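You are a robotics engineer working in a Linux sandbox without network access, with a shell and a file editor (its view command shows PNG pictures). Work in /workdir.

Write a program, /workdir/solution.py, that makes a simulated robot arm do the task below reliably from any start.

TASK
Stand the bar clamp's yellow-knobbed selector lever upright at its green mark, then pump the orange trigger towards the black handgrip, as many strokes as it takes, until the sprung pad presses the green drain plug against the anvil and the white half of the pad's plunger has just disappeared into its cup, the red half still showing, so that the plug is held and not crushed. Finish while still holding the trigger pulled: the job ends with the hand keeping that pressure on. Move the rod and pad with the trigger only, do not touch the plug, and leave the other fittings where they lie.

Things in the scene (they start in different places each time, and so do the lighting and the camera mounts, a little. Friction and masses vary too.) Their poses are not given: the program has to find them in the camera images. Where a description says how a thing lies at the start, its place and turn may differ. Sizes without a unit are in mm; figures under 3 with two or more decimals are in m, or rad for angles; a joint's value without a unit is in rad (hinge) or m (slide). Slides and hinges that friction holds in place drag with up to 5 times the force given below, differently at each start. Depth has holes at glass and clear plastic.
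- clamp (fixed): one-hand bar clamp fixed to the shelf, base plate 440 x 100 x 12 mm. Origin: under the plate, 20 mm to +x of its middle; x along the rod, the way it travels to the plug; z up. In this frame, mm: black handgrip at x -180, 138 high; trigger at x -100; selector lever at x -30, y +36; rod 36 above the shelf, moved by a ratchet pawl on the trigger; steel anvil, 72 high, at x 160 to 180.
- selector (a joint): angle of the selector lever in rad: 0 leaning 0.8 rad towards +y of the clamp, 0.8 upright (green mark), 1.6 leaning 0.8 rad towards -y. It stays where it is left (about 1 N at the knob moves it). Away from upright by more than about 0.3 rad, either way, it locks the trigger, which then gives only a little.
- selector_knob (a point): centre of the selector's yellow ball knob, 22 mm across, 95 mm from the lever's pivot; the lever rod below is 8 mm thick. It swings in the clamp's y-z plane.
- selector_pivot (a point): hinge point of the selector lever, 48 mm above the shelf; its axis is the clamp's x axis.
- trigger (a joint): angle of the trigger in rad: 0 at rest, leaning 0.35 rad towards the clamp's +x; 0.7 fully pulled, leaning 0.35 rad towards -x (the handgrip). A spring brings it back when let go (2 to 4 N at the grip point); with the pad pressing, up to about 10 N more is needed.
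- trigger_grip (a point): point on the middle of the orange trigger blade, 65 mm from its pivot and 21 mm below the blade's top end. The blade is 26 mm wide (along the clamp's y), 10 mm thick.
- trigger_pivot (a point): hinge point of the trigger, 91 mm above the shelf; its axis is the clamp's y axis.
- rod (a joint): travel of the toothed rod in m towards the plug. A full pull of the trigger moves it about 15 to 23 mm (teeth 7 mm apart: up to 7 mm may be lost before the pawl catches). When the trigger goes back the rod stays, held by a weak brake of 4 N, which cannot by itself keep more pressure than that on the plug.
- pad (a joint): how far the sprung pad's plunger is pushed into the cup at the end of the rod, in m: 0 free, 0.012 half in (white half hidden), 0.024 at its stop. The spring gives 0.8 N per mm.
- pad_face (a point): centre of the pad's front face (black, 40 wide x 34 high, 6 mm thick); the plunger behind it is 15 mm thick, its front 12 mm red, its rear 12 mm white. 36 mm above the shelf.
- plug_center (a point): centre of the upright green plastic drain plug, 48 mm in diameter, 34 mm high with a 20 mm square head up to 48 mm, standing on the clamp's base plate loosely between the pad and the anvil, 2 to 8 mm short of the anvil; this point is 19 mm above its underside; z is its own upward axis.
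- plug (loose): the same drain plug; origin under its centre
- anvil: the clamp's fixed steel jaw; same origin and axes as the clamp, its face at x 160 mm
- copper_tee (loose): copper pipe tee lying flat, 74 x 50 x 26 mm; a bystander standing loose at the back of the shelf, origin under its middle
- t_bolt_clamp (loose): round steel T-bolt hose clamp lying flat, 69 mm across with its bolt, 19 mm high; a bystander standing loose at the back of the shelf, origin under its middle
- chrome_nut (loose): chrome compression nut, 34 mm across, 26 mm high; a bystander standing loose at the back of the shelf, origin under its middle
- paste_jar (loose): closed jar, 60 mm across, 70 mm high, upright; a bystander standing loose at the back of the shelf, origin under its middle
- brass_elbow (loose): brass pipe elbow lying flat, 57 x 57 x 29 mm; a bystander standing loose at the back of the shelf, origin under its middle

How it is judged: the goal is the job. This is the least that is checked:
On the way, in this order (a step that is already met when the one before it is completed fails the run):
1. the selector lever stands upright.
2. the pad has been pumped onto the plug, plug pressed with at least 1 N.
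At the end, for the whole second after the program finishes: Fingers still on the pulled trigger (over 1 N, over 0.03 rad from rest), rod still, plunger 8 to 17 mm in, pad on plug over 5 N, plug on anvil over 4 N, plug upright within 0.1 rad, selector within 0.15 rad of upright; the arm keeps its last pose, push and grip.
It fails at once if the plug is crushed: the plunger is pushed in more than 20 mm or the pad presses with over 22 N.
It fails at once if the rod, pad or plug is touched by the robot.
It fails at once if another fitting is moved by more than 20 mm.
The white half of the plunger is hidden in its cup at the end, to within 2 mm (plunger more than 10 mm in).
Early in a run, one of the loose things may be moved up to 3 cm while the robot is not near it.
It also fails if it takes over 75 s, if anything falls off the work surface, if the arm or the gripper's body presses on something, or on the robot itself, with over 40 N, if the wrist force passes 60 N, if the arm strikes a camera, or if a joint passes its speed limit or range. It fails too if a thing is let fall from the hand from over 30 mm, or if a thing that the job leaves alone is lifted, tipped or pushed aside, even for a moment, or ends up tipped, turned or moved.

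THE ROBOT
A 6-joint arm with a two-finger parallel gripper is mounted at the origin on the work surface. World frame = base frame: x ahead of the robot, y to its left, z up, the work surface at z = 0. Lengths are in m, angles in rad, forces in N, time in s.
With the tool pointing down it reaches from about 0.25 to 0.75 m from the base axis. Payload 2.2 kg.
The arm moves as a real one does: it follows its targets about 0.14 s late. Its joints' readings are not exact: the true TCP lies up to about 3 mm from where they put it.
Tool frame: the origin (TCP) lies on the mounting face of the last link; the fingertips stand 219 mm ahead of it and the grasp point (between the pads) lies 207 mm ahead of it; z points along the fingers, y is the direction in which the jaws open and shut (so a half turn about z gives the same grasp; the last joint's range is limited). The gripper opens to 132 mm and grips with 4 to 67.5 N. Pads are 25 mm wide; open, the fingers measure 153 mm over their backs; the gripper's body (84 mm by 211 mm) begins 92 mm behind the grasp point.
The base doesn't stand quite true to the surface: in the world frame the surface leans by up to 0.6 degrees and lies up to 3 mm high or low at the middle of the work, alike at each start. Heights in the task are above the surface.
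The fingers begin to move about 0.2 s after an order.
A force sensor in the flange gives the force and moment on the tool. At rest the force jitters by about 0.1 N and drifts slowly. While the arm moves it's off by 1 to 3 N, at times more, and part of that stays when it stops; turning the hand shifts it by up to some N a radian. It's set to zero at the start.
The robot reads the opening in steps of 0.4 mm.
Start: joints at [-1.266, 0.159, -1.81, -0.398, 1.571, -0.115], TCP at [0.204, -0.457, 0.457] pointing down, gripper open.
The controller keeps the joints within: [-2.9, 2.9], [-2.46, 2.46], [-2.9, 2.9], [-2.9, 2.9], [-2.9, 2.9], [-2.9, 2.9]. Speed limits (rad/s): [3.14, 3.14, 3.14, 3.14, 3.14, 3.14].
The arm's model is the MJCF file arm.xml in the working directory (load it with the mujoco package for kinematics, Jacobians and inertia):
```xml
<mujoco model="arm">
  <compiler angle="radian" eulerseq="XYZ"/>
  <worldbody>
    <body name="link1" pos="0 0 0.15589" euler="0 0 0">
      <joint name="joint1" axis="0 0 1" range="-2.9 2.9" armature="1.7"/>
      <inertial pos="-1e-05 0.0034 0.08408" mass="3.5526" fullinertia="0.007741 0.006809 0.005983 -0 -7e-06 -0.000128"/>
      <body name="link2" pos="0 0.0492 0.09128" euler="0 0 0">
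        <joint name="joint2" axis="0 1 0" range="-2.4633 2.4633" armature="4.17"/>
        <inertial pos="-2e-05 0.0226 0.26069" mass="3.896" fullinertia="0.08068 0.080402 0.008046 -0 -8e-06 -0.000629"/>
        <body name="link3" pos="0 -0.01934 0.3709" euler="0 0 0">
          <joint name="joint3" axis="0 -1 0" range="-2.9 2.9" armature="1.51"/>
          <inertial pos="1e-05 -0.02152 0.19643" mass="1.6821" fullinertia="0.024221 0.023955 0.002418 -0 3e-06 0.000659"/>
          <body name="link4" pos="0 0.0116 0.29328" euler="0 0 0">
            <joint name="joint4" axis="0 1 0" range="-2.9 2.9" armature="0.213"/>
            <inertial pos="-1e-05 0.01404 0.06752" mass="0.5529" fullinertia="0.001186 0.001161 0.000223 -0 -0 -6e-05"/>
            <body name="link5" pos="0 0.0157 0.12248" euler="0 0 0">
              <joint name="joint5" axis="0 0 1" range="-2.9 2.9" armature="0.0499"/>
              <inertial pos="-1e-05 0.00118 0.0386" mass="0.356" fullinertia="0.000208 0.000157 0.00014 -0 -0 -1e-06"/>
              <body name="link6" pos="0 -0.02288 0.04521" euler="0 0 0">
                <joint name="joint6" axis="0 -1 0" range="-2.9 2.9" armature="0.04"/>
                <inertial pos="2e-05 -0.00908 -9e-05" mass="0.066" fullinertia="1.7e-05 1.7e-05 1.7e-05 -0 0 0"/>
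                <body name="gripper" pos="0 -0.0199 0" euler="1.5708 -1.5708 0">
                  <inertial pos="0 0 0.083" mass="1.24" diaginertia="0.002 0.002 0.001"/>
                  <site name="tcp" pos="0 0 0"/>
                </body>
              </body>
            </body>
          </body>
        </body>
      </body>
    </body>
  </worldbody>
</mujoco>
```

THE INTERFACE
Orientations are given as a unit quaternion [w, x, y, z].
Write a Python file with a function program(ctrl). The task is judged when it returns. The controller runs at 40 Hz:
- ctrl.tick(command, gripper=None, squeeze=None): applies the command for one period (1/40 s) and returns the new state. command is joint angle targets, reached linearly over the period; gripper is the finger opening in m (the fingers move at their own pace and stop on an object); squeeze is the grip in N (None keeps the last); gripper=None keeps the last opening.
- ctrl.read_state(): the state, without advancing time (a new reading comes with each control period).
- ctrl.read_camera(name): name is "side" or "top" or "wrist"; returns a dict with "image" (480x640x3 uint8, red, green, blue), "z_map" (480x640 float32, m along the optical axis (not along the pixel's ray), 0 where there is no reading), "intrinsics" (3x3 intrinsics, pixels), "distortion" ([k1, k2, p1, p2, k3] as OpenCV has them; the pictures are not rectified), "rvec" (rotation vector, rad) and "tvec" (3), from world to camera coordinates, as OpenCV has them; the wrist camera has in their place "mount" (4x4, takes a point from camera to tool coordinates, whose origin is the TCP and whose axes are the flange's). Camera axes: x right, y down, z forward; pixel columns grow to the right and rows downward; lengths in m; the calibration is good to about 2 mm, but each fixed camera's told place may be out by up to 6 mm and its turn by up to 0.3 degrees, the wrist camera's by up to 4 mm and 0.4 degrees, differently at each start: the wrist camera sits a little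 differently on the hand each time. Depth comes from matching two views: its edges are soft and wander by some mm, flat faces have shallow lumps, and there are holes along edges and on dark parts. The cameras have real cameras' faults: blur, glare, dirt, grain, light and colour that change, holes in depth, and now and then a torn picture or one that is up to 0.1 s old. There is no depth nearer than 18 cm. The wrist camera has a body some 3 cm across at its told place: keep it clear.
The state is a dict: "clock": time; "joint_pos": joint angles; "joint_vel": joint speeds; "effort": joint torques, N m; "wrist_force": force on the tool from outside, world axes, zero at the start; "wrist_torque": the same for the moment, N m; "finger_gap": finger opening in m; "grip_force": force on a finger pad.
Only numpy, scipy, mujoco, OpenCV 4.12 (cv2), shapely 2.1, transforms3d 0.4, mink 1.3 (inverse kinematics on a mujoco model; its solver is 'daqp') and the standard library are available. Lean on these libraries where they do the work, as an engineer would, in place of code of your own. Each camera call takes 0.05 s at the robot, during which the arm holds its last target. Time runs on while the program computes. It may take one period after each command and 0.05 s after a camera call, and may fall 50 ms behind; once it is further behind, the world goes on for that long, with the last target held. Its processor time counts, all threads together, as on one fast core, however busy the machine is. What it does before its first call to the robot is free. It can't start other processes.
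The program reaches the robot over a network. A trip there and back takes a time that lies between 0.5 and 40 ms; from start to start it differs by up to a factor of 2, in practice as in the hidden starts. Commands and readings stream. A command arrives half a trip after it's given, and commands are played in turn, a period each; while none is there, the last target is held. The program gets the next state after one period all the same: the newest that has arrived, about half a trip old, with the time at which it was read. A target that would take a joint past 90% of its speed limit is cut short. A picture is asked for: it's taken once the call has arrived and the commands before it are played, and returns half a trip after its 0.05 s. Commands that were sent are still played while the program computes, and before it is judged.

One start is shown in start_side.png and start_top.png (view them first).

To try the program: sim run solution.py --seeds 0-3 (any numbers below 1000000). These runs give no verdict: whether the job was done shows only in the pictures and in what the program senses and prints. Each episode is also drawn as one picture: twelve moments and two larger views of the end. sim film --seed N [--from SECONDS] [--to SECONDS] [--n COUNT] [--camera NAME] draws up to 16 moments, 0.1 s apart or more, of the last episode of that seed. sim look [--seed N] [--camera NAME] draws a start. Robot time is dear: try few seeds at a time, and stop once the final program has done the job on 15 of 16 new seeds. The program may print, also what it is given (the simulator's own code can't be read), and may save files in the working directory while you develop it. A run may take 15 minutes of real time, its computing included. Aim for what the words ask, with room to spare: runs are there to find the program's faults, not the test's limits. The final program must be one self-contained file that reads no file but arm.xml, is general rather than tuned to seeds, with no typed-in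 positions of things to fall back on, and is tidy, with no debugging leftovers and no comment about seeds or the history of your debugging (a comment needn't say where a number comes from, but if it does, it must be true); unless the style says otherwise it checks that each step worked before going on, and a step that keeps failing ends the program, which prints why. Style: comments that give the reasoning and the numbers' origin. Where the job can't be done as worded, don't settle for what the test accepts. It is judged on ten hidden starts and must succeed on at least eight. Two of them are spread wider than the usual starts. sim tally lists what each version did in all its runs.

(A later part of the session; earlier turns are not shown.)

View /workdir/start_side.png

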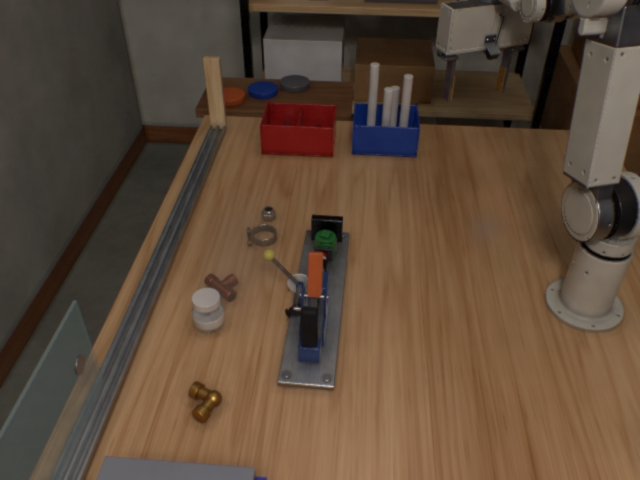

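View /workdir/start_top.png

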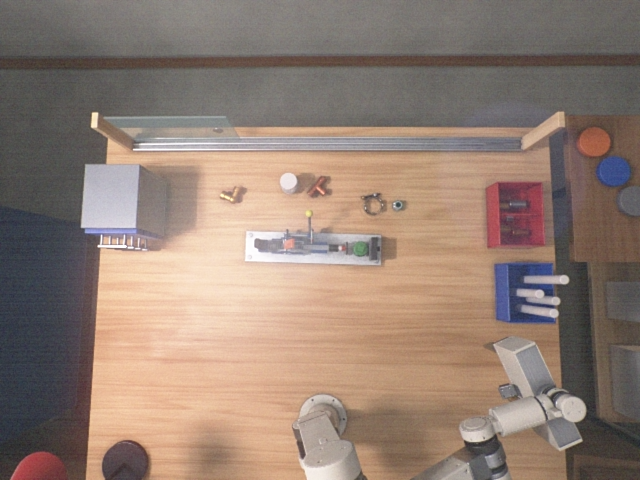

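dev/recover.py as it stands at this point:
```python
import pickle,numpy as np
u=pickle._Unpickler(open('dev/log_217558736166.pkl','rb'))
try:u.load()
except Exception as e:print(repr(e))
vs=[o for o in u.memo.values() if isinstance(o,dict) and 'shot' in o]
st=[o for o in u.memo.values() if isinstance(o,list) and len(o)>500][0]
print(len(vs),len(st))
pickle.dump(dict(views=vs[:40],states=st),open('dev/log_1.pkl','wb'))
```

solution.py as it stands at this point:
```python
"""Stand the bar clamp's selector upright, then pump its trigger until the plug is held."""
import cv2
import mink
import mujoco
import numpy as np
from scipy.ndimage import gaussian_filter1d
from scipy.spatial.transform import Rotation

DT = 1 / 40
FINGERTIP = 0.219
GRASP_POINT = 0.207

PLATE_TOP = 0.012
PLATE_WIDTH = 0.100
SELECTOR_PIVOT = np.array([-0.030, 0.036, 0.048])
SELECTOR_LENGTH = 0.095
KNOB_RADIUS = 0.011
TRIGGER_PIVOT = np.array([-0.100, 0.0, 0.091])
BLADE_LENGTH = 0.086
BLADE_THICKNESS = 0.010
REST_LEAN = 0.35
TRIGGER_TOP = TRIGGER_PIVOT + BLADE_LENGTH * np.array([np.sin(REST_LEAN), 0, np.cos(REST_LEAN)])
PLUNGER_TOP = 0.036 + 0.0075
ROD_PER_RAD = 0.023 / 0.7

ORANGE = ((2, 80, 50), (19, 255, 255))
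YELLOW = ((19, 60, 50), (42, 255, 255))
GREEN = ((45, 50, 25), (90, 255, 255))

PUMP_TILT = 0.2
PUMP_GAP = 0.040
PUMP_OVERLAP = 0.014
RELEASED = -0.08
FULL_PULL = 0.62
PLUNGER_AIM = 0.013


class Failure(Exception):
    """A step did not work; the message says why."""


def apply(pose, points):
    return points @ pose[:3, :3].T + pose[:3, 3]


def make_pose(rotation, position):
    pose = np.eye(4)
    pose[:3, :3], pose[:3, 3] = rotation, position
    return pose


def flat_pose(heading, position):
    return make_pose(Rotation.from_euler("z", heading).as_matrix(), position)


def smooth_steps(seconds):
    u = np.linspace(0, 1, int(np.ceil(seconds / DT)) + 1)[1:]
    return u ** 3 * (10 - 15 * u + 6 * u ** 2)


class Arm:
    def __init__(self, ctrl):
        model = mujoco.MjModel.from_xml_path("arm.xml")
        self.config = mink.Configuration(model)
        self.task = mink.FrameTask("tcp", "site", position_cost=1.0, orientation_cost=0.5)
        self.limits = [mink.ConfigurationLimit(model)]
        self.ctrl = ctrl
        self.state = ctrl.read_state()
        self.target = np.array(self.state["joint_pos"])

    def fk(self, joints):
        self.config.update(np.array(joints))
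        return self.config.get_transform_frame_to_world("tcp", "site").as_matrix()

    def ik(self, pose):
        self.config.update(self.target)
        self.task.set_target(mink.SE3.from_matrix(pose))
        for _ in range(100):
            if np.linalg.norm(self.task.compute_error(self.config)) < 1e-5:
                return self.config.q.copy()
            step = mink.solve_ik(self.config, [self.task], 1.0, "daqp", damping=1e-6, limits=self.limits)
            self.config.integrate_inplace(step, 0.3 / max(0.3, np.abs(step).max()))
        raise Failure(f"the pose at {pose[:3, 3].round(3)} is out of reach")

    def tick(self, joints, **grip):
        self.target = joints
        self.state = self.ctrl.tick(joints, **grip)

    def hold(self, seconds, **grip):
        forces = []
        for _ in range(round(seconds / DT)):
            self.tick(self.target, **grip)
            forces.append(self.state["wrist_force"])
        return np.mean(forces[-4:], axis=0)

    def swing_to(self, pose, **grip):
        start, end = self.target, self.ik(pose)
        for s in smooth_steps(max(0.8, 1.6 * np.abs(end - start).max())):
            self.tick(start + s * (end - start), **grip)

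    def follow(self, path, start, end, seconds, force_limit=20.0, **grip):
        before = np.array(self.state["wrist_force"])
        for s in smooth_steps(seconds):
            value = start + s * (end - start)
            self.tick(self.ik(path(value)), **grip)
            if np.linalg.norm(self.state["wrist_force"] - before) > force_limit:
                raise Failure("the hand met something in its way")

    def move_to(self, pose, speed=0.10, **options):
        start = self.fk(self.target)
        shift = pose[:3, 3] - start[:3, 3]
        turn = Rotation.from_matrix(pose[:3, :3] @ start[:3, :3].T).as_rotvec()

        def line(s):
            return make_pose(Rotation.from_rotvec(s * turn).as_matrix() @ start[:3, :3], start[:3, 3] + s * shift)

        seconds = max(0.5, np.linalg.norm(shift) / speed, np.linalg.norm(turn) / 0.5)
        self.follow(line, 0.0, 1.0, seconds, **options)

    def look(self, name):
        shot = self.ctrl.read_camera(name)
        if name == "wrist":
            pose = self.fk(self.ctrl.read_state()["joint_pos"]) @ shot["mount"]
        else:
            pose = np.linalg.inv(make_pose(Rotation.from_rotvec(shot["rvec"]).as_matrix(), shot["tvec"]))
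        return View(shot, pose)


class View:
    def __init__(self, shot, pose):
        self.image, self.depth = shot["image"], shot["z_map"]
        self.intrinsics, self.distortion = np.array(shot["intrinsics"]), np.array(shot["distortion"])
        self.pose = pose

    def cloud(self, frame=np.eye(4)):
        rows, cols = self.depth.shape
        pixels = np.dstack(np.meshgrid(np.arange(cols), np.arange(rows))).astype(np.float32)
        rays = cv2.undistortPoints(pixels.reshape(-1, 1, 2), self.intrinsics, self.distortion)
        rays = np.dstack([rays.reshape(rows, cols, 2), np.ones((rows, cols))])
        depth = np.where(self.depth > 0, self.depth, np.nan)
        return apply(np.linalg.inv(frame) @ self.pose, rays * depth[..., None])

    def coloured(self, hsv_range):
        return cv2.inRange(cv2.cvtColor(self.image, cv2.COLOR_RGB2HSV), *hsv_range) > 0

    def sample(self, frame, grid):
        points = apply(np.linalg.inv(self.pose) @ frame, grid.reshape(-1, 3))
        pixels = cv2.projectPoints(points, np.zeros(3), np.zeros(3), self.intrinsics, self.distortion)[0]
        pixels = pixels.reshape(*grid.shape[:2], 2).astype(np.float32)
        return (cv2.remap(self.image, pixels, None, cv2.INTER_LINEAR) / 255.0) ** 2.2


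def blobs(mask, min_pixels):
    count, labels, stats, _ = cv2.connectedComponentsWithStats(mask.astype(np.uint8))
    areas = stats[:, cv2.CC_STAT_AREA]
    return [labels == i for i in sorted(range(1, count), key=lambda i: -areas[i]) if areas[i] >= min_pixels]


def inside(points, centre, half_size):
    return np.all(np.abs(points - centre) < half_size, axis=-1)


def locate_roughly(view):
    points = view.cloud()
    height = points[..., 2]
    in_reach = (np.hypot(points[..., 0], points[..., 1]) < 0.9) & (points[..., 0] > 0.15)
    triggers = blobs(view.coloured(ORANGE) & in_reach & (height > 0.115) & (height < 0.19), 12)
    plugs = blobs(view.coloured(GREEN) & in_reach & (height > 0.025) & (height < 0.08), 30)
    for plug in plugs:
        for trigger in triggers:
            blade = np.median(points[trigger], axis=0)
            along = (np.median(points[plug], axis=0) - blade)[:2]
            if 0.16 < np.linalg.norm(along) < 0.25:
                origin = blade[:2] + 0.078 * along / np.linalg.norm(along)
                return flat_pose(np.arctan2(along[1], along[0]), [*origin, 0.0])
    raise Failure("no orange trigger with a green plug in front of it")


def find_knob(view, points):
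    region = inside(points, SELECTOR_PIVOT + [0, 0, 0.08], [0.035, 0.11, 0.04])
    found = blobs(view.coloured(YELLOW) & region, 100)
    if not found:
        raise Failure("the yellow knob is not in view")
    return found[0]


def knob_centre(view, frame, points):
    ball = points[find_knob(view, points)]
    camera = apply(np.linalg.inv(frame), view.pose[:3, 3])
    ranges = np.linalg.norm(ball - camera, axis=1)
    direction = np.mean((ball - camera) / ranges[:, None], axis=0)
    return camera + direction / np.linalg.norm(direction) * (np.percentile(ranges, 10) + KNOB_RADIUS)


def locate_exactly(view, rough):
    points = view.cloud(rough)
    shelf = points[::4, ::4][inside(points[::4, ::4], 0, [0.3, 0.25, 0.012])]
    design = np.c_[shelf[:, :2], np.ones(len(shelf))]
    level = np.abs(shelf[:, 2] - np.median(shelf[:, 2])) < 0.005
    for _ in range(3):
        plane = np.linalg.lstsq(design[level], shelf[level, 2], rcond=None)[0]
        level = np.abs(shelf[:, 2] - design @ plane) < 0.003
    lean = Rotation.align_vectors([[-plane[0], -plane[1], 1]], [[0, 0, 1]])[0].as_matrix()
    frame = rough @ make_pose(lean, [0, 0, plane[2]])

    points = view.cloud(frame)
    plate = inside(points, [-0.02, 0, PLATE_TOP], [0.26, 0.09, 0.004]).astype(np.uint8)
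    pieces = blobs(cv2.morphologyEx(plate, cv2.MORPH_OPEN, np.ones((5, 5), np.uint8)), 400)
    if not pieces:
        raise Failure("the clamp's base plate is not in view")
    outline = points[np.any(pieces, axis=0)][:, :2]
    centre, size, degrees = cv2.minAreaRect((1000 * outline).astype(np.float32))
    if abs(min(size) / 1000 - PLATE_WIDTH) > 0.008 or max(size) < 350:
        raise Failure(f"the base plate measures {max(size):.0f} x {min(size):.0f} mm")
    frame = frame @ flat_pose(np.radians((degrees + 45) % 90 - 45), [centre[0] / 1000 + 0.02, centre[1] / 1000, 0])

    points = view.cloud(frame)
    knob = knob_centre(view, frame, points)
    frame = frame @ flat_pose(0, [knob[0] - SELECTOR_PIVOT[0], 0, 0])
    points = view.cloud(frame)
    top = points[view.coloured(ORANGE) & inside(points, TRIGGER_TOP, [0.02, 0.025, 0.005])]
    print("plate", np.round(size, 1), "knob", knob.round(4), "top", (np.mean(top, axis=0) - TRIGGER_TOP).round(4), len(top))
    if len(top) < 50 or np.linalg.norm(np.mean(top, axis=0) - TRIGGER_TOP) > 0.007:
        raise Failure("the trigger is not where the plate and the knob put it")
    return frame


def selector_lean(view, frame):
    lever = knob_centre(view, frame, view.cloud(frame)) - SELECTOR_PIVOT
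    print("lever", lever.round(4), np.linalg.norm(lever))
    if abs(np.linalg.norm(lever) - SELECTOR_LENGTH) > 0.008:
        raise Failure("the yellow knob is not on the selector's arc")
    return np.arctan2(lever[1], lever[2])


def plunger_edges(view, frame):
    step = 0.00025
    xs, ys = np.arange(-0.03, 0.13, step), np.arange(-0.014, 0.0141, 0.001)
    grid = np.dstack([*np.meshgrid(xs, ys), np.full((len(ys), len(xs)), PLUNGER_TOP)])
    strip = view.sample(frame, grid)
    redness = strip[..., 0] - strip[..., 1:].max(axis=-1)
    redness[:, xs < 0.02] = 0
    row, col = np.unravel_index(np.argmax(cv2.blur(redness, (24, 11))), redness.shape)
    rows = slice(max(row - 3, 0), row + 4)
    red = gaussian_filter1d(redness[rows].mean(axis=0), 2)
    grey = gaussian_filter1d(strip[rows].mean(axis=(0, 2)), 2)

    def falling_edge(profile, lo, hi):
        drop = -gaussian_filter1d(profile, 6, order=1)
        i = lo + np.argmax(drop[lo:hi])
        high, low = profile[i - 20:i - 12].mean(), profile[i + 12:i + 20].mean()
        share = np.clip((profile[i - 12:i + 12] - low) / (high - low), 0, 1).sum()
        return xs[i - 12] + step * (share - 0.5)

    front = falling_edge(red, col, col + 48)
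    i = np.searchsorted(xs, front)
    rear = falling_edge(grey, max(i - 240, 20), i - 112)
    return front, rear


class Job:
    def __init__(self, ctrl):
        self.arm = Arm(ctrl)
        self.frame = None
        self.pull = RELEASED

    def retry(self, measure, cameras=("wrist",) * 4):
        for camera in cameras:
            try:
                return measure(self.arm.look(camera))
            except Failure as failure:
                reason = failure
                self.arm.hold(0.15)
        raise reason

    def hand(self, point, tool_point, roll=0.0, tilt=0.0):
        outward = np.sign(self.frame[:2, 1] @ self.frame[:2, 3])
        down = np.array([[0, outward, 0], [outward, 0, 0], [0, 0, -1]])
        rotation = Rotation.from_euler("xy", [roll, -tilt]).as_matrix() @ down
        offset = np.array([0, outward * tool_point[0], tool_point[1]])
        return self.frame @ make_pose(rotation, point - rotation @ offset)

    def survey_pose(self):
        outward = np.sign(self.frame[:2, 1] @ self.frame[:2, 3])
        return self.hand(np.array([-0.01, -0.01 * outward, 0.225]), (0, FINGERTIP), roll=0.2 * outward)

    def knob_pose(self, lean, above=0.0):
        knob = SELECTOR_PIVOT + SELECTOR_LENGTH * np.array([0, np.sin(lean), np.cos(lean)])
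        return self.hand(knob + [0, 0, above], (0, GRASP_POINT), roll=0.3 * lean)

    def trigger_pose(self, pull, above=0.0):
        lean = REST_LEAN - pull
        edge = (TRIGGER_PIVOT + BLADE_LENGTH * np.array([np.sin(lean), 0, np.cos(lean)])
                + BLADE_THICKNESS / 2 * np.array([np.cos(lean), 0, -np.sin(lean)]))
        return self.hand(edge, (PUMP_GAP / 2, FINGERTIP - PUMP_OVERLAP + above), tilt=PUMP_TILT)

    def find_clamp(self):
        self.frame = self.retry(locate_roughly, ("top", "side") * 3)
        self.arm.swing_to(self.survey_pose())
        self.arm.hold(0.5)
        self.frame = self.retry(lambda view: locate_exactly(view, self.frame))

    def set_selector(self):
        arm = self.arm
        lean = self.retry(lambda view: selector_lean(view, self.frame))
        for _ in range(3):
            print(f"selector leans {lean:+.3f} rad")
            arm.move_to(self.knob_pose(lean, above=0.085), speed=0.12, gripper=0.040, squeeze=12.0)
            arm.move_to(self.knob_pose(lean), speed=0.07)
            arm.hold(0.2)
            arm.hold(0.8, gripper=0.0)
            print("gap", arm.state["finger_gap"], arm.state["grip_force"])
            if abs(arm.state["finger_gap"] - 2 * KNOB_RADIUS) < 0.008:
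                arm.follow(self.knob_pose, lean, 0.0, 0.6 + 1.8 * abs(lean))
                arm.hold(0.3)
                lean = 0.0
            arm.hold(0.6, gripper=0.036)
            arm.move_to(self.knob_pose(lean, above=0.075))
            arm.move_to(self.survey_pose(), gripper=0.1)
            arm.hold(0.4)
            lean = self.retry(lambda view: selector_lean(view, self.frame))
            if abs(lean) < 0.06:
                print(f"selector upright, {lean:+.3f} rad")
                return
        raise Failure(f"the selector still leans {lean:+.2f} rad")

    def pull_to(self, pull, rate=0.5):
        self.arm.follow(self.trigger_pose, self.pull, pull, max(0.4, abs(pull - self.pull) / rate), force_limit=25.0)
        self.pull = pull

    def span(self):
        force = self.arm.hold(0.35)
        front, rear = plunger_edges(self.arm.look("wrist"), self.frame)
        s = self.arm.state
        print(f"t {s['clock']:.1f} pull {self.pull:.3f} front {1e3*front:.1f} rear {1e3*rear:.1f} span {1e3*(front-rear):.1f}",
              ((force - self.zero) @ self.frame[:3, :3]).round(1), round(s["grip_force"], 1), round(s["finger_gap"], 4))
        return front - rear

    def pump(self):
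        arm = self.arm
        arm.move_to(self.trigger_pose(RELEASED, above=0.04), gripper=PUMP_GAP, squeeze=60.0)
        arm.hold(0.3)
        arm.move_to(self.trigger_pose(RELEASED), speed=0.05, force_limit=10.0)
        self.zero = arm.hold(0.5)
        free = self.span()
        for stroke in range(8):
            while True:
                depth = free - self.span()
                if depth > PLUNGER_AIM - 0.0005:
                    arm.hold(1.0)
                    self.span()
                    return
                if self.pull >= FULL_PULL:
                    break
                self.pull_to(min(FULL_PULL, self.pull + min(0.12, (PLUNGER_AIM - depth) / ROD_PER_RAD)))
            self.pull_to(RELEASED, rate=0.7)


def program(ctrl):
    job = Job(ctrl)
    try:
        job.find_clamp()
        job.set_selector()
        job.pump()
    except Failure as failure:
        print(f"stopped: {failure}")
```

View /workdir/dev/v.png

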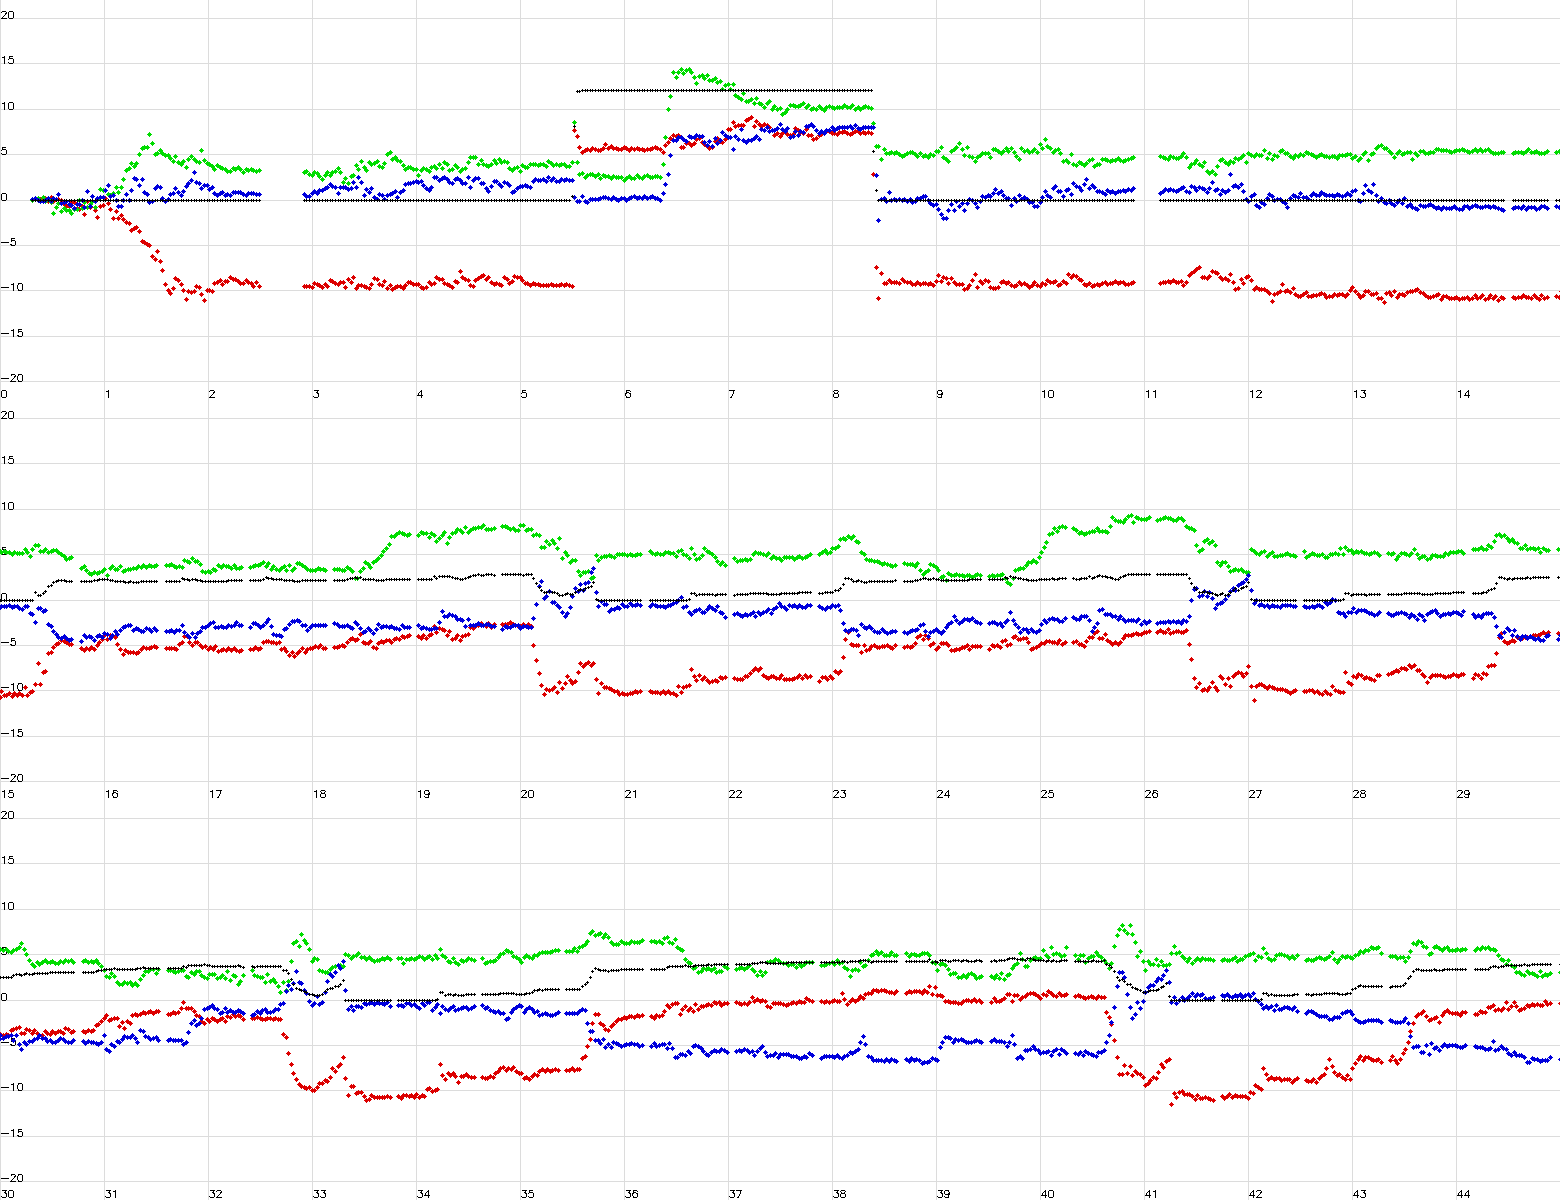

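```bash
cd /workdir; cat > solution.py <<'E'
"""Stand the bar clamp's selector upright, then pump its trigger until the plug is held.

1. A fixed camera finds the clamp roughly; the wrist camera then fixes its frame.
2. The fingers take the selector's knob and carry it along its arc to upright.
3. The fingers straddle the trigger and one pad draws it back in short steps. After each
   step the wrist camera gauges the plunger, and no step can be longer than the travel left.
4. The program returns with the trigger still pulled, as the brake cannot hold the pressure.

Lengths are in m, angles in rad. Points are in the clamp's frame unless said otherwise.
"""
import cv2
import mink
import mujoco
import numpy as np
from scipy.ndimage import gaussian_filter1d
from scipy.spatial.transform import Rotation

# The robot, from its description.
DT = 1 / 40
FINGERTIP = 0.219
GRASP_POINT = 0.207

# The clamp, from the task's description.
PLATE_MIDDLE = np.array([-0.020, 0.0, 0.012])      # middle of the top face
PLATE_WIDTH = 0.100
SELECTOR_PIVOT = np.array([-0.030, 0.036, 0.048])
SELECTOR_LENGTH = 0.095
KNOB_RADIUS = 0.011
TRIGGER_PIVOT = np.array([-0.100, 0.0, 0.091])
BLADE_LENGTH = 0.065 + 0.021
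BLADE_THICKNESS = 0.010
REST_LEAN = 0.35
BLADE_AXIS = np.array([np.sin(REST_LEAN), 0.0, np.cos(REST_LEAN)])
PLUNGER_TOP = 0.036 + 0.015 / 2                    # rod height plus plunger radius

# The clamp, as measured in wrist camera pictures.
FREE_SPAN = 0.053           # cup's rear end to the red half's front end, plunger free
ROD_RATE_LOW = 0.026        # rod travel per rad of trigger: late in a stroke, under load
ROD_RATE_HIGH = 0.045       # the same early in a stroke

# OpenCV HSV ranges. They are wide because the light changes; height rules out the wood.
ORANGE = ((2, 80, 50), (19, 255, 255))
YELLOW = ((19, 60, 50), (42, 255, 255))
GREEN = ((45, 50, 25), (90, 255, 255))

UPRIGHT = 0.06              # well inside the 0.15 rad that the selector is allowed

# The hand at the trigger. Its jaws lie along the rod, with the blade between them.
VIEW_ROLL = 0.2             # brings the camera nearly over the rod, so the knob cannot hide it
PUMP_TILT = 0.2             # turns the camera towards the plug, to keep the plunger in view
PUMP_OVERLAP = 0.014        # fingertips below the blade's top end; they clear the handgrip
PUMP_GAP = 0.040            # the slanted blade takes up 21 mm of this
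RELEASED = -0.08            # pad 7 mm clear of the resting blade
FULL_PULL = 0.63            # 6 mm short of the stop at 0.7 rad, measured at the blade's top
LONGEST_STEP = 0.16         # 7 mm of rod at most, so that the plug's seating is seen
MAX_STROKES = 10            # some 5 s each, which fits the 75 s

# Plunger depths. The white half vanishes at 12 mm, and 10 to 17 mm is allowed.
SEATED = 0.0025             # 2 N of spring: enough to have slid the plug up to the anvil
BRAKE_HOLDS = 0.005         # 4 N at 0.8 N per mm
DEPTH_AIM = 0.013
DEPTH_GOOD = (0.0124, 0.015)


class Failure(Exception):
    """A step did not work; the message says why."""


def apply(pose, points):
    return points @ pose[:3, :3].T + pose[:3, 3]


def make_pose(rotation, position):
    pose = np.eye(4)
    pose[:3, :3], pose[:3, 3] = rotation, position
    return pose


def flat_pose(heading, position):
    return make_pose(Rotation.from_euler("z", heading).as_matrix(), position)


def smooth_steps(seconds):
    """Minimum-jerk progress from 0 to 1, one value per control period."""
    u = np.linspace(0, 1, int(np.ceil(seconds / DT)) + 1)[1:]
    return u ** 3 * (10 - 15 * u + 6 * u ** 2)


class Arm:
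    """Kinematics, smooth moves and pictures. Poses are those of the TCP in the world."""

    def __init__(self, ctrl):
        model = mujoco.MjModel.from_xml_path("arm.xml")
        self.config = mink.Configuration(model)
        self.task = mink.FrameTask("tcp", "site", position_cost=1.0, orientation_cost=0.5)
        self.limits = [mink.ConfigurationLimit(model)]
        self.ctrl = ctrl
        self.state = ctrl.read_state()
        self.target = np.array(self.state["joint_pos"])

    def fk(self, joints):
        self.config.update(np.array(joints))
        return self.config.get_transform_frame_to_world("tcp", "site").as_matrix()

    def ik(self, pose):
        """Starts from the last target and takes short steps, so the elbow does not flip."""
        self.config.update(self.target)
        self.task.set_target(mink.SE3.from_matrix(pose))
        for _ in range(100):
            if np.linalg.norm(self.task.compute_error(self.config)) < 1e-5:
                return self.config.q.copy()
            step = mink.solve_ik(self.config, [self.task], 1.0, "daqp", damping=1e-6, limits=self.limits)
            self.config.integrate_inplace(step, 0.3 / max(0.3, np.abs(step).max()))
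        raise Failure(f"the pose at {pose[:3, 3].round(3)} is out of reach")

    def tick(self, joints, **grip):
        self.target = joints
        self.state = self.ctrl.tick(joints, **grip)

    def hold(self, seconds, **grip):
        """Stand still; returns the wrist force over the last 0.1 s."""
        forces = []
        for _ in range(round(seconds / DT)):
            self.tick(self.target, **grip)
            forces.append(self.state["wrist_force"])
        return np.mean(forces[-4:], axis=0)

    def swing_to(self, pose):
        """A joint-space move through free air, at no more than 1.2 rad/s."""
        start, end = self.target, self.ik(pose)
        for s in smooth_steps(max(0.8, 1.6 * np.abs(end - start).max())):
            self.tick(start + s * (end - start))

    def follow(self, path, start, end, seconds, force_limit=20.0, **grip):
        """Track path(value) from start to end, giving up if the force changes too much."""
        before = np.array(self.state["wrist_force"])
        for s in smooth_steps(seconds):
            self.tick(self.ik(path(start + s * (end - start))), **grip)
            if np.linalg.norm(self.state["wrist_force"] - before) > force_limit:
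                # The arm lags its target: call the target back so that it pushes no further.
                self.tick(np.array(self.state["joint_pos"]))
                raise Failure(f"the hand met more than {force_limit:.0f} N in its way")

    def move_to(self, pose, speed=0.10, **options):
        """A straight move at the given mean speed."""
        start = self.fk(self.target)
        shift = pose[:3, 3] - start[:3, 3]
        turn = Rotation.from_matrix(pose[:3, :3] @ start[:3, :3].T).as_rotvec()

        def line(s):
            rotation = Rotation.from_rotvec(s * turn).as_matrix() @ start[:3, :3]
            return make_pose(rotation, start[:3, 3] + s * shift)

        seconds = max(0.5, np.linalg.norm(shift) / speed, np.linalg.norm(turn) / 0.5)
        self.follow(line, 0.0, 1.0, seconds, **options)

    def look(self, name):
        shot = self.ctrl.read_camera(name)
        if name == "wrist":
            pose = self.fk(self.ctrl.read_state()["joint_pos"]) @ shot["mount"]
        else:
            pose = np.linalg.inv(make_pose(Rotation.from_rotvec(shot["rvec"]).as_matrix(), shot["tvec"]))
        return View(shot, pose)


class View:
    """One picture and the camera's pose in the world."""

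    def __init__(self, shot, pose):
        self.image, self.depth = shot["image"], shot["z_map"]
        self.intrinsics, self.distortion = np.array(shot["intrinsics"]), np.array(shot["distortion"])
        self.pose = pose

    def cloud(self):
        """The world point of each pixel, NaN where there is no depth."""
        rows, cols = self.depth.shape
        pixels = np.dstack(np.meshgrid(np.arange(cols), np.arange(rows))).astype(np.float32)
        rays = cv2.undistortPoints(pixels.reshape(-1, 1, 2), self.intrinsics, self.distortion)
        rays = np.dstack([rays.reshape(rows, cols, 2), np.ones((rows, cols))])
        return apply(self.pose, rays * np.where(self.depth > 0, self.depth, np.nan)[..., None])

    def coloured(self, hsv_range):
        return cv2.inRange(cv2.cvtColor(self.image, cv2.COLOR_RGB2HSV), *hsv_range) > 0

    def sample(self, frame, grid):
        """Colours at a grid of points, in linear light, where blur does not shift an edge."""
        points = apply(np.linalg.inv(self.pose) @ frame, grid.reshape(-1, 3))
        pixels = cv2.projectPoints(points, np.zeros(3), np.zeros(3), self.intrinsics, self.distortion)[0]
        pixels = pixels.reshape(*grid.shape[:2], 2).astype(np.float32)
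        return (cv2.remap(self.image, pixels, None, cv2.INTER_LINEAR) / 255.0) ** 2.2


def blobs(mask, min_pixels):
    """The mask's connected pieces, largest first."""
    count, labels, stats, _ = cv2.connectedComponentsWithStats(mask.astype(np.uint8))
    areas = stats[:, cv2.CC_STAT_AREA]
    return [labels == i for i in sorted(range(1, count), key=lambda i: -areas[i]) if areas[i] >= min_pixels]


def inside(points, centre, half_size):
    return np.all(np.abs(points - centre) < half_size, axis=-1)


def locate_roughly(view):
    """The clamp's frame to a centimetre or two, from the trigger and the plug 0.2 m ahead of it."""
    points = view.cloud()
    height = points[..., 2]
    in_reach = (np.hypot(points[..., 0], points[..., 1]) < 0.9) & (points[..., 0] > 0.15)
    triggers = blobs(view.coloured(ORANGE) & in_reach & (height > 0.115) & (height < 0.19), 12)
    plugs = blobs(view.coloured(GREEN) & in_reach & (height > 0.025) & (height < 0.08), 30)
    blade_x = TRIGGER_PIVOT[0] + 0.7 * BLADE_LENGTH * BLADE_AXIS[0]  # its upper part is what is seen
    for plug in plugs:
        for trigger in triggers:
            blade = np.median(points[trigger], axis=0)[:2]
            along = np.median(points[plug], axis=0)[:2] - blade
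            if 0.16 < np.linalg.norm(along) < 0.25:
                origin = blade - blade_x * along / np.linalg.norm(along)
                return flat_pose(np.arctan2(along[1], along[0]), [*origin, 0.0])
    raise Failure("no orange trigger with a green plug ahead of it is in view")


def shelf_pose(points):
    """The lean and height of the shelf, which is most of what lies near z = 0."""
    shelf = points[inside(points, 0, [0.3, 0.25, 0.015])]
    if len(shelf) < 1000:
        raise Failure("the shelf is not in view")
    design = np.c_[shelf[:, :2], np.ones(len(shelf))]
    level = np.abs(shelf[:, 2] - np.median(shelf[:, 2])) < 0.005
    for _ in range(3):
        plane = np.linalg.lstsq(design[level], shelf[level, 2], rcond=None)[0]
        level = np.abs(shelf[:, 2] - design @ plane) < 0.003
    lean = Rotation.align_vectors([[-plane[0], -plane[1], 1]], [[0, 0, 1]])[0]
    return make_pose(lean.as_matrix(), [0, 0, plane[2]])


def plate_pose(points):
    """Heading and place of the base plate's outline, given points in a nearly right frame."""
    plate = inside(points, PLATE_MIDDLE, [0.26, 0.09, 0.004]).astype(np.uint8)
    # Soft depth edges cross the plate's height in thin bands, which an opening removes.
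    pieces = blobs(cv2.morphologyEx(plate, cv2.MORPH_OPEN, np.ones((5, 5), np.uint8)), 400)
    if not pieces:
        raise Failure("the clamp's base plate is not in view")
    outline = points[np.any(pieces, axis=0)][:, :2]
    centre, size, degrees = cv2.minAreaRect(outline.astype(np.float32))
    if abs(min(size) - PLATE_WIDTH) > 0.008 or max(size) < 0.35:
        raise Failure(f"the base plate measures {1000 * max(size):.0f} x {1000 * min(size):.0f} mm")
    return flat_pose(np.radians((degrees + 45) % 90 - 45), [*(centre - PLATE_MIDDLE[:2]), 0])


def knob_centre(view, cloud, frame):
    """One radius beyond the yellow ball's nearest points, on the ray through its middle."""
    points = apply(np.linalg.inv(frame), cloud)
    swept = inside(points, SELECTOR_PIVOT + [0, 0, 0.08], [0.035, 0.11, 0.04])
    found = blobs(view.coloured(YELLOW) & swept, 100)
    if not found:
        raise Failure("the yellow knob is not in view")
    camera = apply(np.linalg.inv(frame), view.pose[:3, 3])
    rays = points[found[0]] - camera
    ranges = np.linalg.norm(rays, axis=1)
    direction = np.mean(rays / ranges[:, None], axis=0)
    return camera + direction / np.linalg.norm(direction) * (np.percentile(ranges, 10) + KNOB_RADIUS)


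def locate_exactly(view, frame):
    """Refine the frame from fixed parts only, as the loose plug need not be on the rod's axis."""
    cloud = view.cloud()
    frame = frame @ shelf_pose(apply(np.linalg.inv(frame), cloud[::4, ::4]))
    frame = frame @ plate_pose(apply(np.linalg.inv(frame), cloud))
    # The anvil and the handgrip partly hide the plate's ends, so the knob's plane gives x.
    frame = frame @ flat_pose(0, [knob_centre(view, cloud, frame)[0] - SELECTOR_PIVOT[0], 0, 0])

    points = apply(np.linalg.inv(frame), cloud)
    expected = TRIGGER_PIVOT + BLADE_LENGTH * BLADE_AXIS
    top = points[view.coloured(ORANGE) & inside(points, expected, [0.02, 0.025, 0.005])]
    if len(top) < 50 or np.linalg.norm(top.mean(axis=0) - expected) > 0.007:
        raise Failure("the trigger's top is not where the plate and the knob put it")
    return frame


def selector_lean(view, frame):
    """The lever's angle from upright, positive towards +y."""
    lever = knob_centre(view, view.cloud(), frame) - SELECTOR_PIVOT
    if abs(np.linalg.norm(lever) - SELECTOR_LENGTH) > 0.008:
        raise Failure("the yellow knob is not on the selector's arc")
    return np.arctan2(lever[1], lever[2])


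class RodProfile:
    """The colours along the top of rod, cup and plunger, as functions of the clamp's x."""

    STEP = 0.00025
    XS = np.arange(-0.040, 0.135, STEP)
    YS = np.linspace(-0.003, 0.003, 7)      # the middle 6 mm of the plunger's 15
    BLUR = 12                               # samples: an edge is smeared over 3 mm each way

    def __init__(self, view, frame):
        xs, ys = np.meshgrid(self.XS, self.YS)
        colour = view.sample(frame, np.dstack([xs, ys, np.full_like(xs, PLUNGER_TOP)])).mean(axis=0)
        colour = gaussian_filter1d(colour, 2, axis=0)
        self.grey = colour.mean(axis=1)
        self.red = colour[:, 0] - colour[:, 1:].max(axis=1)
        self.red_share = colour[:, 0] / (colour.sum(axis=1) + 1e-6)

    def window(self, low, high):
        return np.clip(np.searchsorted(self.XS, [low, high]), 2 * self.BLUR, len(self.XS) - 2 * self.BLUR)

    def falling_edge(self, profile, low, high, name):
        """The steepest fall between two values of x, placed by the area under it."""
        first, last = self.window(low, high)
        i = first + np.argmin(gaussian_filter1d(profile, self.BLUR / 2, order=1)[first:last + 1])
        start, end = i - self.BLUR, i + self.BLUR
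        before, after = profile[start - 8:start].mean(), profile[end:end + 8].mean()
        if before < 0.005 or before < 1.4 * after:
            raise Failure(f"the {name} cannot be made out")
        area = np.clip((profile[start:end] - after) / (before - after), 0, 1).sum()
        return self.XS[start] + self.STEP * (area - 0.5)

    def reddest(self, low, high):
        first, last = self.window(low, high)
        i = first + np.argmax(gaussian_filter1d(self.red, 6)[first:last + 1])
        if self.red_share[i] < 0.42:        # a third for anything grey
            raise Failure("the plunger's red half is not showing")
        return self.XS[i]

    def pad_back(self):
        """Where the red half meets the black pad: short of 106 mm, less the plug's play."""
        middle = self.reddest(0.010, 0.115)
        return self.falling_edge(self.red, middle, middle + 0.012, "plunger's front end")

    def cup_back(self, pad_back):
        """Where the bright rod meets the black cup, for any depth up to the 24 mm stop."""
        free = pad_back - FREE_SPAN
        return self.falling_edge(self.grey, free - 0.005, free + 0.024, "cup's rear end")


class Job:
    def __init__(self, ctrl):
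        self.arm = Arm(ctrl)
        self.frame = None           # the clamp in the world, as the cameras see it
        self.hand_shift = 0.0       # along the rod, from where they see a thing to where it is felt
        self.pull = RELEASED        # the trigger angle that the hand is set for
        self.free_span = None       # FREE_SPAN as it looks in this light
        self.seated_pad = None      # x of the pad's back once the plug is on the anvil

    def observe(self, measure, cameras=("wrist",) * 5):
        """Pictures are sometimes torn or full of holes, so a measurement gets several."""
        for camera in cameras:
            try:
                return measure(self.arm.look(camera))
            except Failure as failure:
                reason = failure
                self.arm.hold(0.15)
        raise reason

    # Poses of the hand. Its jaws always lie along the rod, with the camera on the side away
    # from the robot's base, which keeps the last joint near the middle of its range.

    @property
    def outward(self):
        return np.sign(self.frame[:2, 1] @ self.frame[:2, 3])

    def hand(self, point, reach, roll, tilt=0.0, aside=0.0):
        """Put the spot `reach` along the fingers and `aside` towards the plug at `point`.

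        Roll swings the fingertips towards +y, within the pads' plane; tilt swings them to +x.
        """
        down = np.array([[0, self.outward, 0], [self.outward, 0, 0], [0, 0, -1]])
        rotation = Rotation.from_euler("xy", [roll, -tilt]).as_matrix() @ down
        position = point + [self.hand_shift, 0, 0] - rotation @ [0, self.outward * aside, reach]
        return self.frame @ make_pose(rotation, position)

    def survey_pose(self):
        """The whole plate in view, with the fingertips 50 mm above the trigger."""
        return self.hand(np.array([-0.01, -0.01 * self.outward, 0.225]), FINGERTIP, VIEW_ROLL * self.outward)

    def knob_pose(self, lean, above=0.0):
        """The ball allows any roll; rolling with the lean keeps the wrist in easy reach."""
        knob = SELECTOR_PIVOT + SELECTOR_LENGTH * np.array([0, np.sin(lean), np.cos(lean)])
        return self.hand(knob + [0, 0, above], GRASP_POINT, 0.3 * lean)

    def trigger_pose(self, pull, above=0.0):
        """The front pad keeps one spot on the blade's top edge, so that it need not slide."""
        sin, cos = np.sin(REST_LEAN - pull), np.cos(REST_LEAN - pull)
        edge = (TRIGGER_PIVOT + BLADE_LENGTH * np.array([sin, 0, cos])
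                + BLADE_THICKNESS / 2 * np.array([cos, 0, -sin]))
        return self.hand(edge, FINGERTIP - PUMP_OVERLAP + above, VIEW_ROLL * self.outward,
                         tilt=PUMP_TILT, aside=PUMP_GAP / 2)

    def find_clamp(self):
        self.frame = self.observe(locate_roughly, ("top", "side") * 3)
        self.arm.swing_to(self.survey_pose())
        self.arm.hold(0.5)
        self.frame = self.observe(lambda view: locate_exactly(view, self.frame))

    def grip_knob(self, lean):
        """Close on the knob and yield along the rod until both pads press alike.

        The lever cannot give that way, so the shift is the camera's error along the rod,
        and it holds at the trigger too. Returns whether the ball is between the pads.
        """
        arm = self.arm
        unloaded = arm.hold(0.3)
        arm.hold(0.6, gripper=0.0)
        for _ in range(round(2.0 / DT)):
            side_force = (arm.state["wrist_force"] - unloaded) @ self.frame[:3, 0]
            if abs(side_force) < 2.0:
                break
            self.hand_shift += 0.0002 * side_force * DT     # slow enough for the arm's 0.14 s lag
            arm.tick(arm.ik(self.knob_pose(lean)))
        return abs(arm.state["finger_gap"] - 2 * KNOB_RADIUS) < 0.005

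    def set_selector(self):
        arm = self.arm
        lean = self.observe(lambda view: selector_lean(view, self.frame))
        for _ in range(3):
            # 38 mm leaves 8 mm on each side of the ball; 15 N of grip can pull the lever's 5 N.
            arm.move_to(self.knob_pose(lean, above=0.09), speed=0.12, gripper=0.038, squeeze=15.0)
            arm.move_to(self.knob_pose(lean), speed=0.07)
            if self.grip_knob(lean):
                arm.follow(self.knob_pose, lean, 0.0, 0.6 + 1.8 * abs(lean), force_limit=30.0)
                arm.hold(0.3)
                lean = 0.0
            arm.hold(0.6, gripper=0.036)
            arm.move_to(self.knob_pose(lean, above=0.08))
            arm.move_to(self.survey_pose(), gripper=0.1)
            arm.hold(0.4)
            lean = self.observe(lambda view: selector_lean(view, self.frame))
            print(f"selector {lean:+.3f} rad from upright")
            if abs(lean) < UPRIGHT:
                return
        raise Failure("the selector would not stand upright")

    def gauge(self):
        """x of the pad's back and of the cup's back, from two pictures that agree to 1 mm.

        From the trigger the cup's rim hides some 4 mm of the plunger, so the white half
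        looks gone too soon, and near the end too little red is left to place its edge.
        The cup's rear end stays sharp, and a seated pad stays where it was last seen.
        """
        def edges(view):
            profile = RodProfile(view, self.frame)
            pad = profile.pad_back() if self.seated_pad is None else self.seated_pad
            return np.array([pad, profile.cup_back(pad)])

        last = self.observe(edges)
        for _ in range(4):
            new = self.observe(edges)
            if np.abs(new - last).max() < 0.001:
                return (new + last) / 2
            last = new
        raise Failure("the pictures of the plunger keep disagreeing")

    def plunger(self):
        """The plunger's depth and the rod's place, once the arm has come to rest."""
        self.arm.hold(0.3)
        pad, cup = self.gauge()
        depth = self.free_span - (pad - cup)
        if depth > SEATED:
            self.seated_pad = pad
        return depth, cup

    def pull_to(self, pull):
        seconds = max(0.4, abs(pull - self.pull) / 0.55)
        self.arm.follow(self.trigger_pose, self.pull, pull, seconds, force_limit=25.0)
        self.pull = pull

    def stroke(self):
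        """Pull until the plunger is deep enough or the stroke is spent; returns the depth."""
        depth, rod = self.plunger()
        while depth < DEPTH_GOOD[0] and self.pull < FULL_PULL:
            # Pressure beyond the brake's is lost on release, so a stroke that will fall
            # short ends here, and the next one finishes with the trigger well pulled.
            if depth > BRAKE_HOLDS and depth + (FULL_PULL - self.pull) * ROD_RATE_LOW < DEPTH_GOOD[0]:
                break
            step = min(LONGEST_STEP, (DEPTH_AIM - depth) / ROD_RATE_HIGH)
            pull = min(FULL_PULL, max(self.pull, 0.0) + step)
            most = ROD_RATE_HIGH * (pull - self.pull)
            self.pull_to(pull)
            depth, moved_to = self.plunger()
            if not -0.003 < moved_to - rod < most + 0.003:
                raise Failure("the rod's movement in the pictures does not match the trigger's")
            rod = moved_to
        return depth

    def holds_plug(self, unloaded):
        """After a second's rest: depth right, red showing, and the pad bearing on the trigger."""
        push = (self.arm.hold(1.0) - unloaded) @ self.frame[:3, 0]
        depth, _ = self.plunger()
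        print(f"plunger {1000 * depth:.1f} mm in, trigger at {self.pull:.2f} rad with {push:.1f} N")
        # 1 mm of grace below the stroke's mark, for the gauge's noise.
        if not DEPTH_GOOD[0] - 0.001 < depth < DEPTH_GOOD[1] or self.pull < 0.08 or push < 3.0:
            return False
        self.observe(lambda view: RodProfile(view, self.frame).reddest(self.seated_pad - 0.012, self.seated_pad))
        return True

    def pump(self):
        arm = self.arm
        # A firm squeeze setting keeps the trigger from forcing the open jaws wider.
        arm.move_to(self.trigger_pose(RELEASED, above=0.04), gripper=PUMP_GAP, squeeze=60.0)
        arm.hold(0.3)
        arm.move_to(self.trigger_pose(RELEASED), speed=0.05, force_limit=10.0)
        unloaded = arm.hold(0.5)
        pad, rod = self.gauge()
        self.free_span = pad - rod
        if abs(self.free_span - FREE_SPAN) > 0.003:
            raise Failure(f"cup and free plunger measure {1000 * self.free_span:.0f} mm")

        idle_strokes = 0
        for _ in range(MAX_STROKES):
            if self.stroke() >= DEPTH_GOOD[0] and self.holds_plug(unloaded):
                return
            self.pull_to(RELEASED)
            before, (_, rod) = rod, self.plunger()
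            idle_strokes += rod - before < 0.002
            if idle_strokes == 3:
                raise Failure("three strokes have brought the pad no further")
        raise Failure(f"the plug is still not held after {MAX_STROKES} strokes")


def program(ctrl):
    job = Job(ctrl)
    try:
        job.find_clamp()
        job.set_selector()
        job.pump()
        print("done: the plug is held and the trigger is still pulled")
    except Failure as failure:
        print(f"stopped: {failure}")
E
cat > dev/mk.sh <<'E'
#!/bin/bash
cat /workdir/solution.py > /workdir/dev/rec.py
cat >> /workdir/dev/rec.py <<'P'

import pickle, time
_program=program; _look=Arm.look; _init=Job.__init__
LOG={'states':[],'views':[]}; JOB=[]; TR=[]
def _ji(s,c): _init(s,c); JOB.append(s)
Job.__init__=_ji
def _l(s,n):
    v=_look(s,n); j=JOB[0]
    if len(LOG['views'])<6 or LOG['views'][-1]['pull']!=j.pull or LOG['views'][-1]['state']['clock']<s.state['clock']-.9:
      LOG['views'].append(dict(name=n,shot=dict(image=v.image,z_map=v.depth if len(LOG['views'])<5 else None,intrinsics=v.intrinsics,distortion=v.distortion),pose=v.pose,frame=j.frame,pull=j.pull,state=s.state))
    return v
Arm.look=_l
_tick=Arm.tick
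def _t(s,q,**k): _tick(s,q,**k); LOG['states'].append((q,s.state))
Arm.tick=_t
_pl=Job.plunger
def _p(s):
    d,r=_pl(s); TR.append('%.2f:%.1f/%.1f/%.1f'%(s.pull,r*1e3,d*1e3,s.arm.state['grip_force'])); return d,r
Job.plunger=_p
_gk=Job.grip_knob
def _g(s,l):
    r=_gk(s,l); print('lean %.2f shift %.1f gap %.1f t %.1f'%(l,s.hand_shift*1e3,s.arm.state['finger_gap']*1e3,s.arm.state['clock']),r); return r
Job.grip_knob=_g
_fi=Failure.__init__
def _f(s,m): _fi(s,m); print('  (failure raised: %s)'%m)
Failure.__init__=_f
def program(ctrl):
    try: _program(ctrl)
    finally:
        j=JOB[0]; print(' '.join(TR)); 
        if j.frame is not None: print('origin',j.frame[:3,3].round(3),'yaw',np.degrees(np.arctan2(j.frame[1,0],j.frame[0,0])).round(),'free',j.free_span,'seated',j.seated_pad)
        name='/workdir/dev/log_%d.pkl'%(time.time_ns()//1000%10**12); print(name)
        LOG['views']=LOG['views'][:7]+LOG['views'][7:][-30:]
        pickle.dump(LOG,open(name,'wb'))
P
E
dev/mk.sh
cat > dev/off.py <<'E'
import sys;sys.path.insert(0,'.')
import pickle,numpy as np,solution as S
L=pickle.load(open('dev/log_1.pkl','rb'))
x=L['views'][1];v=S.View(x['shot'],x['pose']);print(S.locate_exactly(v,x['frame'])[:3,3],L['views'][2]['frame'][:3,3])
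for i,x in enumerate(L['views'][4:35]):
    p=S.RodProfile(S.View(x['shot'],x['pose']),x['frame'])
    try: f=p.pad_back(); print(i+4,round(x['pull'],2),round(f*1e3,1),round(p.cup_back(f)*1e3,1),p.red_share[np.searchsorted(p.XS,p.reddest(f-.012,f))].round(2))
    except S.Failure as e: print(i+4,e)
# reach and clearance of the planned poses
class C:
    def read_state(s): return dict(joint_pos=[-1.266,0.159,-1.81,-0.398,1.571,-0.115])
for X in (.40,.5,.6,.66,.70):
  for Y in (-.2,0,.2):
    r=[]
    for yaw in (-130,-90,-50):
        j=S.Job(C());a=j.arm;j.frame=S.flat_pose(np.radians(yaw),[X,Y,0])
        try:
            q0=a.target;q1=a.ik(j.survey_pose());z=min(S.apply(a.fk(q0+s*(q1-q0)),np.array([0,sy*.076,.219]))[2] for s in np.linspace(0,1,20) for sy in(-1,1))
            a.target=q1
            for P in (j.knob_pose(.8,.09),j.knob_pose(.8),j.knob_pose(0,.08),j.knob_pose(-.8,.09),j.trigger_pose(-.08,.04),j.trigger_pose(.63)): a.target=a.ik(P)
            r.append('z%.3f q6 %.1f'%(z,a.target[5]))
        except S.Failure as e:r.append(str(e))
    print(X,Y,r)
E
python dev/off.py
```

```text
[ 0.60420367 -0.059938    0.00124991] [ 0.60420367 -0.059938    0.00124991]
4 -0.08 67.7 15.4 0.81
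5 -0.08 67.7 15.4 0.81
6 0.04 67.7 15.4 0.82
7 0.16 73.5 21.1 0.8
8 0.28 78.0 25.4 0.8
9 0.4 81.8 29.1 0.8
10 0.52 85.0 32.6 0.77
11 0.62 87.9 34.9 0.8
12 -0.08 88.5 35.9 0.82
13 0.04 88.5 35.6 0.79
14 0.16 88.5 35.5 0.8
15 0.28 91.5 38.7 0.8
16 0.4 95.2 42.7 0.8
17 0.52 98.9 45.9 0.8
18 0.62 101.2 48.5 0.78
19 -0.08 102.2 49.6 0.83
20 0.04 101.7 49.1 0.79
21 0.16 101.7 49.0 0.81
22 0.28 101.5 52.2 0.8
23 0.4 101.8 55.3 0.8
24 0.52 102.3 58.3 0.8
25 0.62 102.9 60.8 0.76
26 -0.08 102.6 56.1 0.83
27 0.04 101.8 55.6 0.8
28 0.16 101.7 55.9 0.81
29 0.28 102.0 58.3 0.8
30 0.4 103.4 61.8 0.74
31 0.47 104.3 64.1 0.62
32 0.5 104.8 64.8 0.61
33 0.52 105.5 65.2 0.49
34 the plunger's red half is not showing
0.4 -0.2 ['z0.225 q6 0.5', 'z0.225 q6 -0.2', 'z0.225 q6 -1.3']
0.4 0 ['z0.225 q6 0.9', 'z0.225 q6 0.3', 'z0.225 q6 -0.5']
0.4 0.2 ['z0.224 q6 1.3', 'z0.225 q6 0.7', 'z0.225 q6 0.0']
0.5 -0.2 ['z0.225 q6 0.5', 'z0.225 q6 -0.2', 'z0.224 q6 -1.1']
0.5 0 ['z0.225 q6 0.9', 'z0.225 q6 0.2', 'z0.225 q6 -0.6']
0.5 0.2 ['z0.224 q6 1.2', 'z0.225 q6 0.6', 'z0.225 q6 -0.1']
0.6 -0.2 ['z0.225 q6 0.5', 'z0.225 q6 -0.2', 'z0.225 q6 -1.0']
0.6 0 ['z0.225 q6 0.9', 'z0.225 q6 0.2', 'z0.225 q6 -0.6']
0.6 0.2 ['z0.225 q6 1.1', 'z0.225 q6 0.5', 'z0.225 q6 -0.2']
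0.66 -0.2 ['z0.225 q6 0.6', 'z0.225 q6 -0.2', 'z0.225 q6 -1.0']
0.66 0 ['z0.225 q6 0.8', 'z0.225 q6 0.2', 'z0.225 q6 -0.6']
0.66 0.2 ['the pose at [0.744 0.363 0.368] is out of reach', 'z0.225 q6 0.5', 'z0.225 q6 -0.3']
0.7 -0.2 ['z0.225 q6 0.6', 'z0.225 q6 -0.1', 'z0.225 q6 -1.0']
0.7 0 ['z0.225 q6 0.8', 'z0.225 q6 0.2', 'z0.225 q6 -0.6']
0.7 0.2 ['the pose at [0.744 0.329 0.398] is out of reach', 'z0.225 q6 0.4', 'z0.225 q6 -0.3']
```

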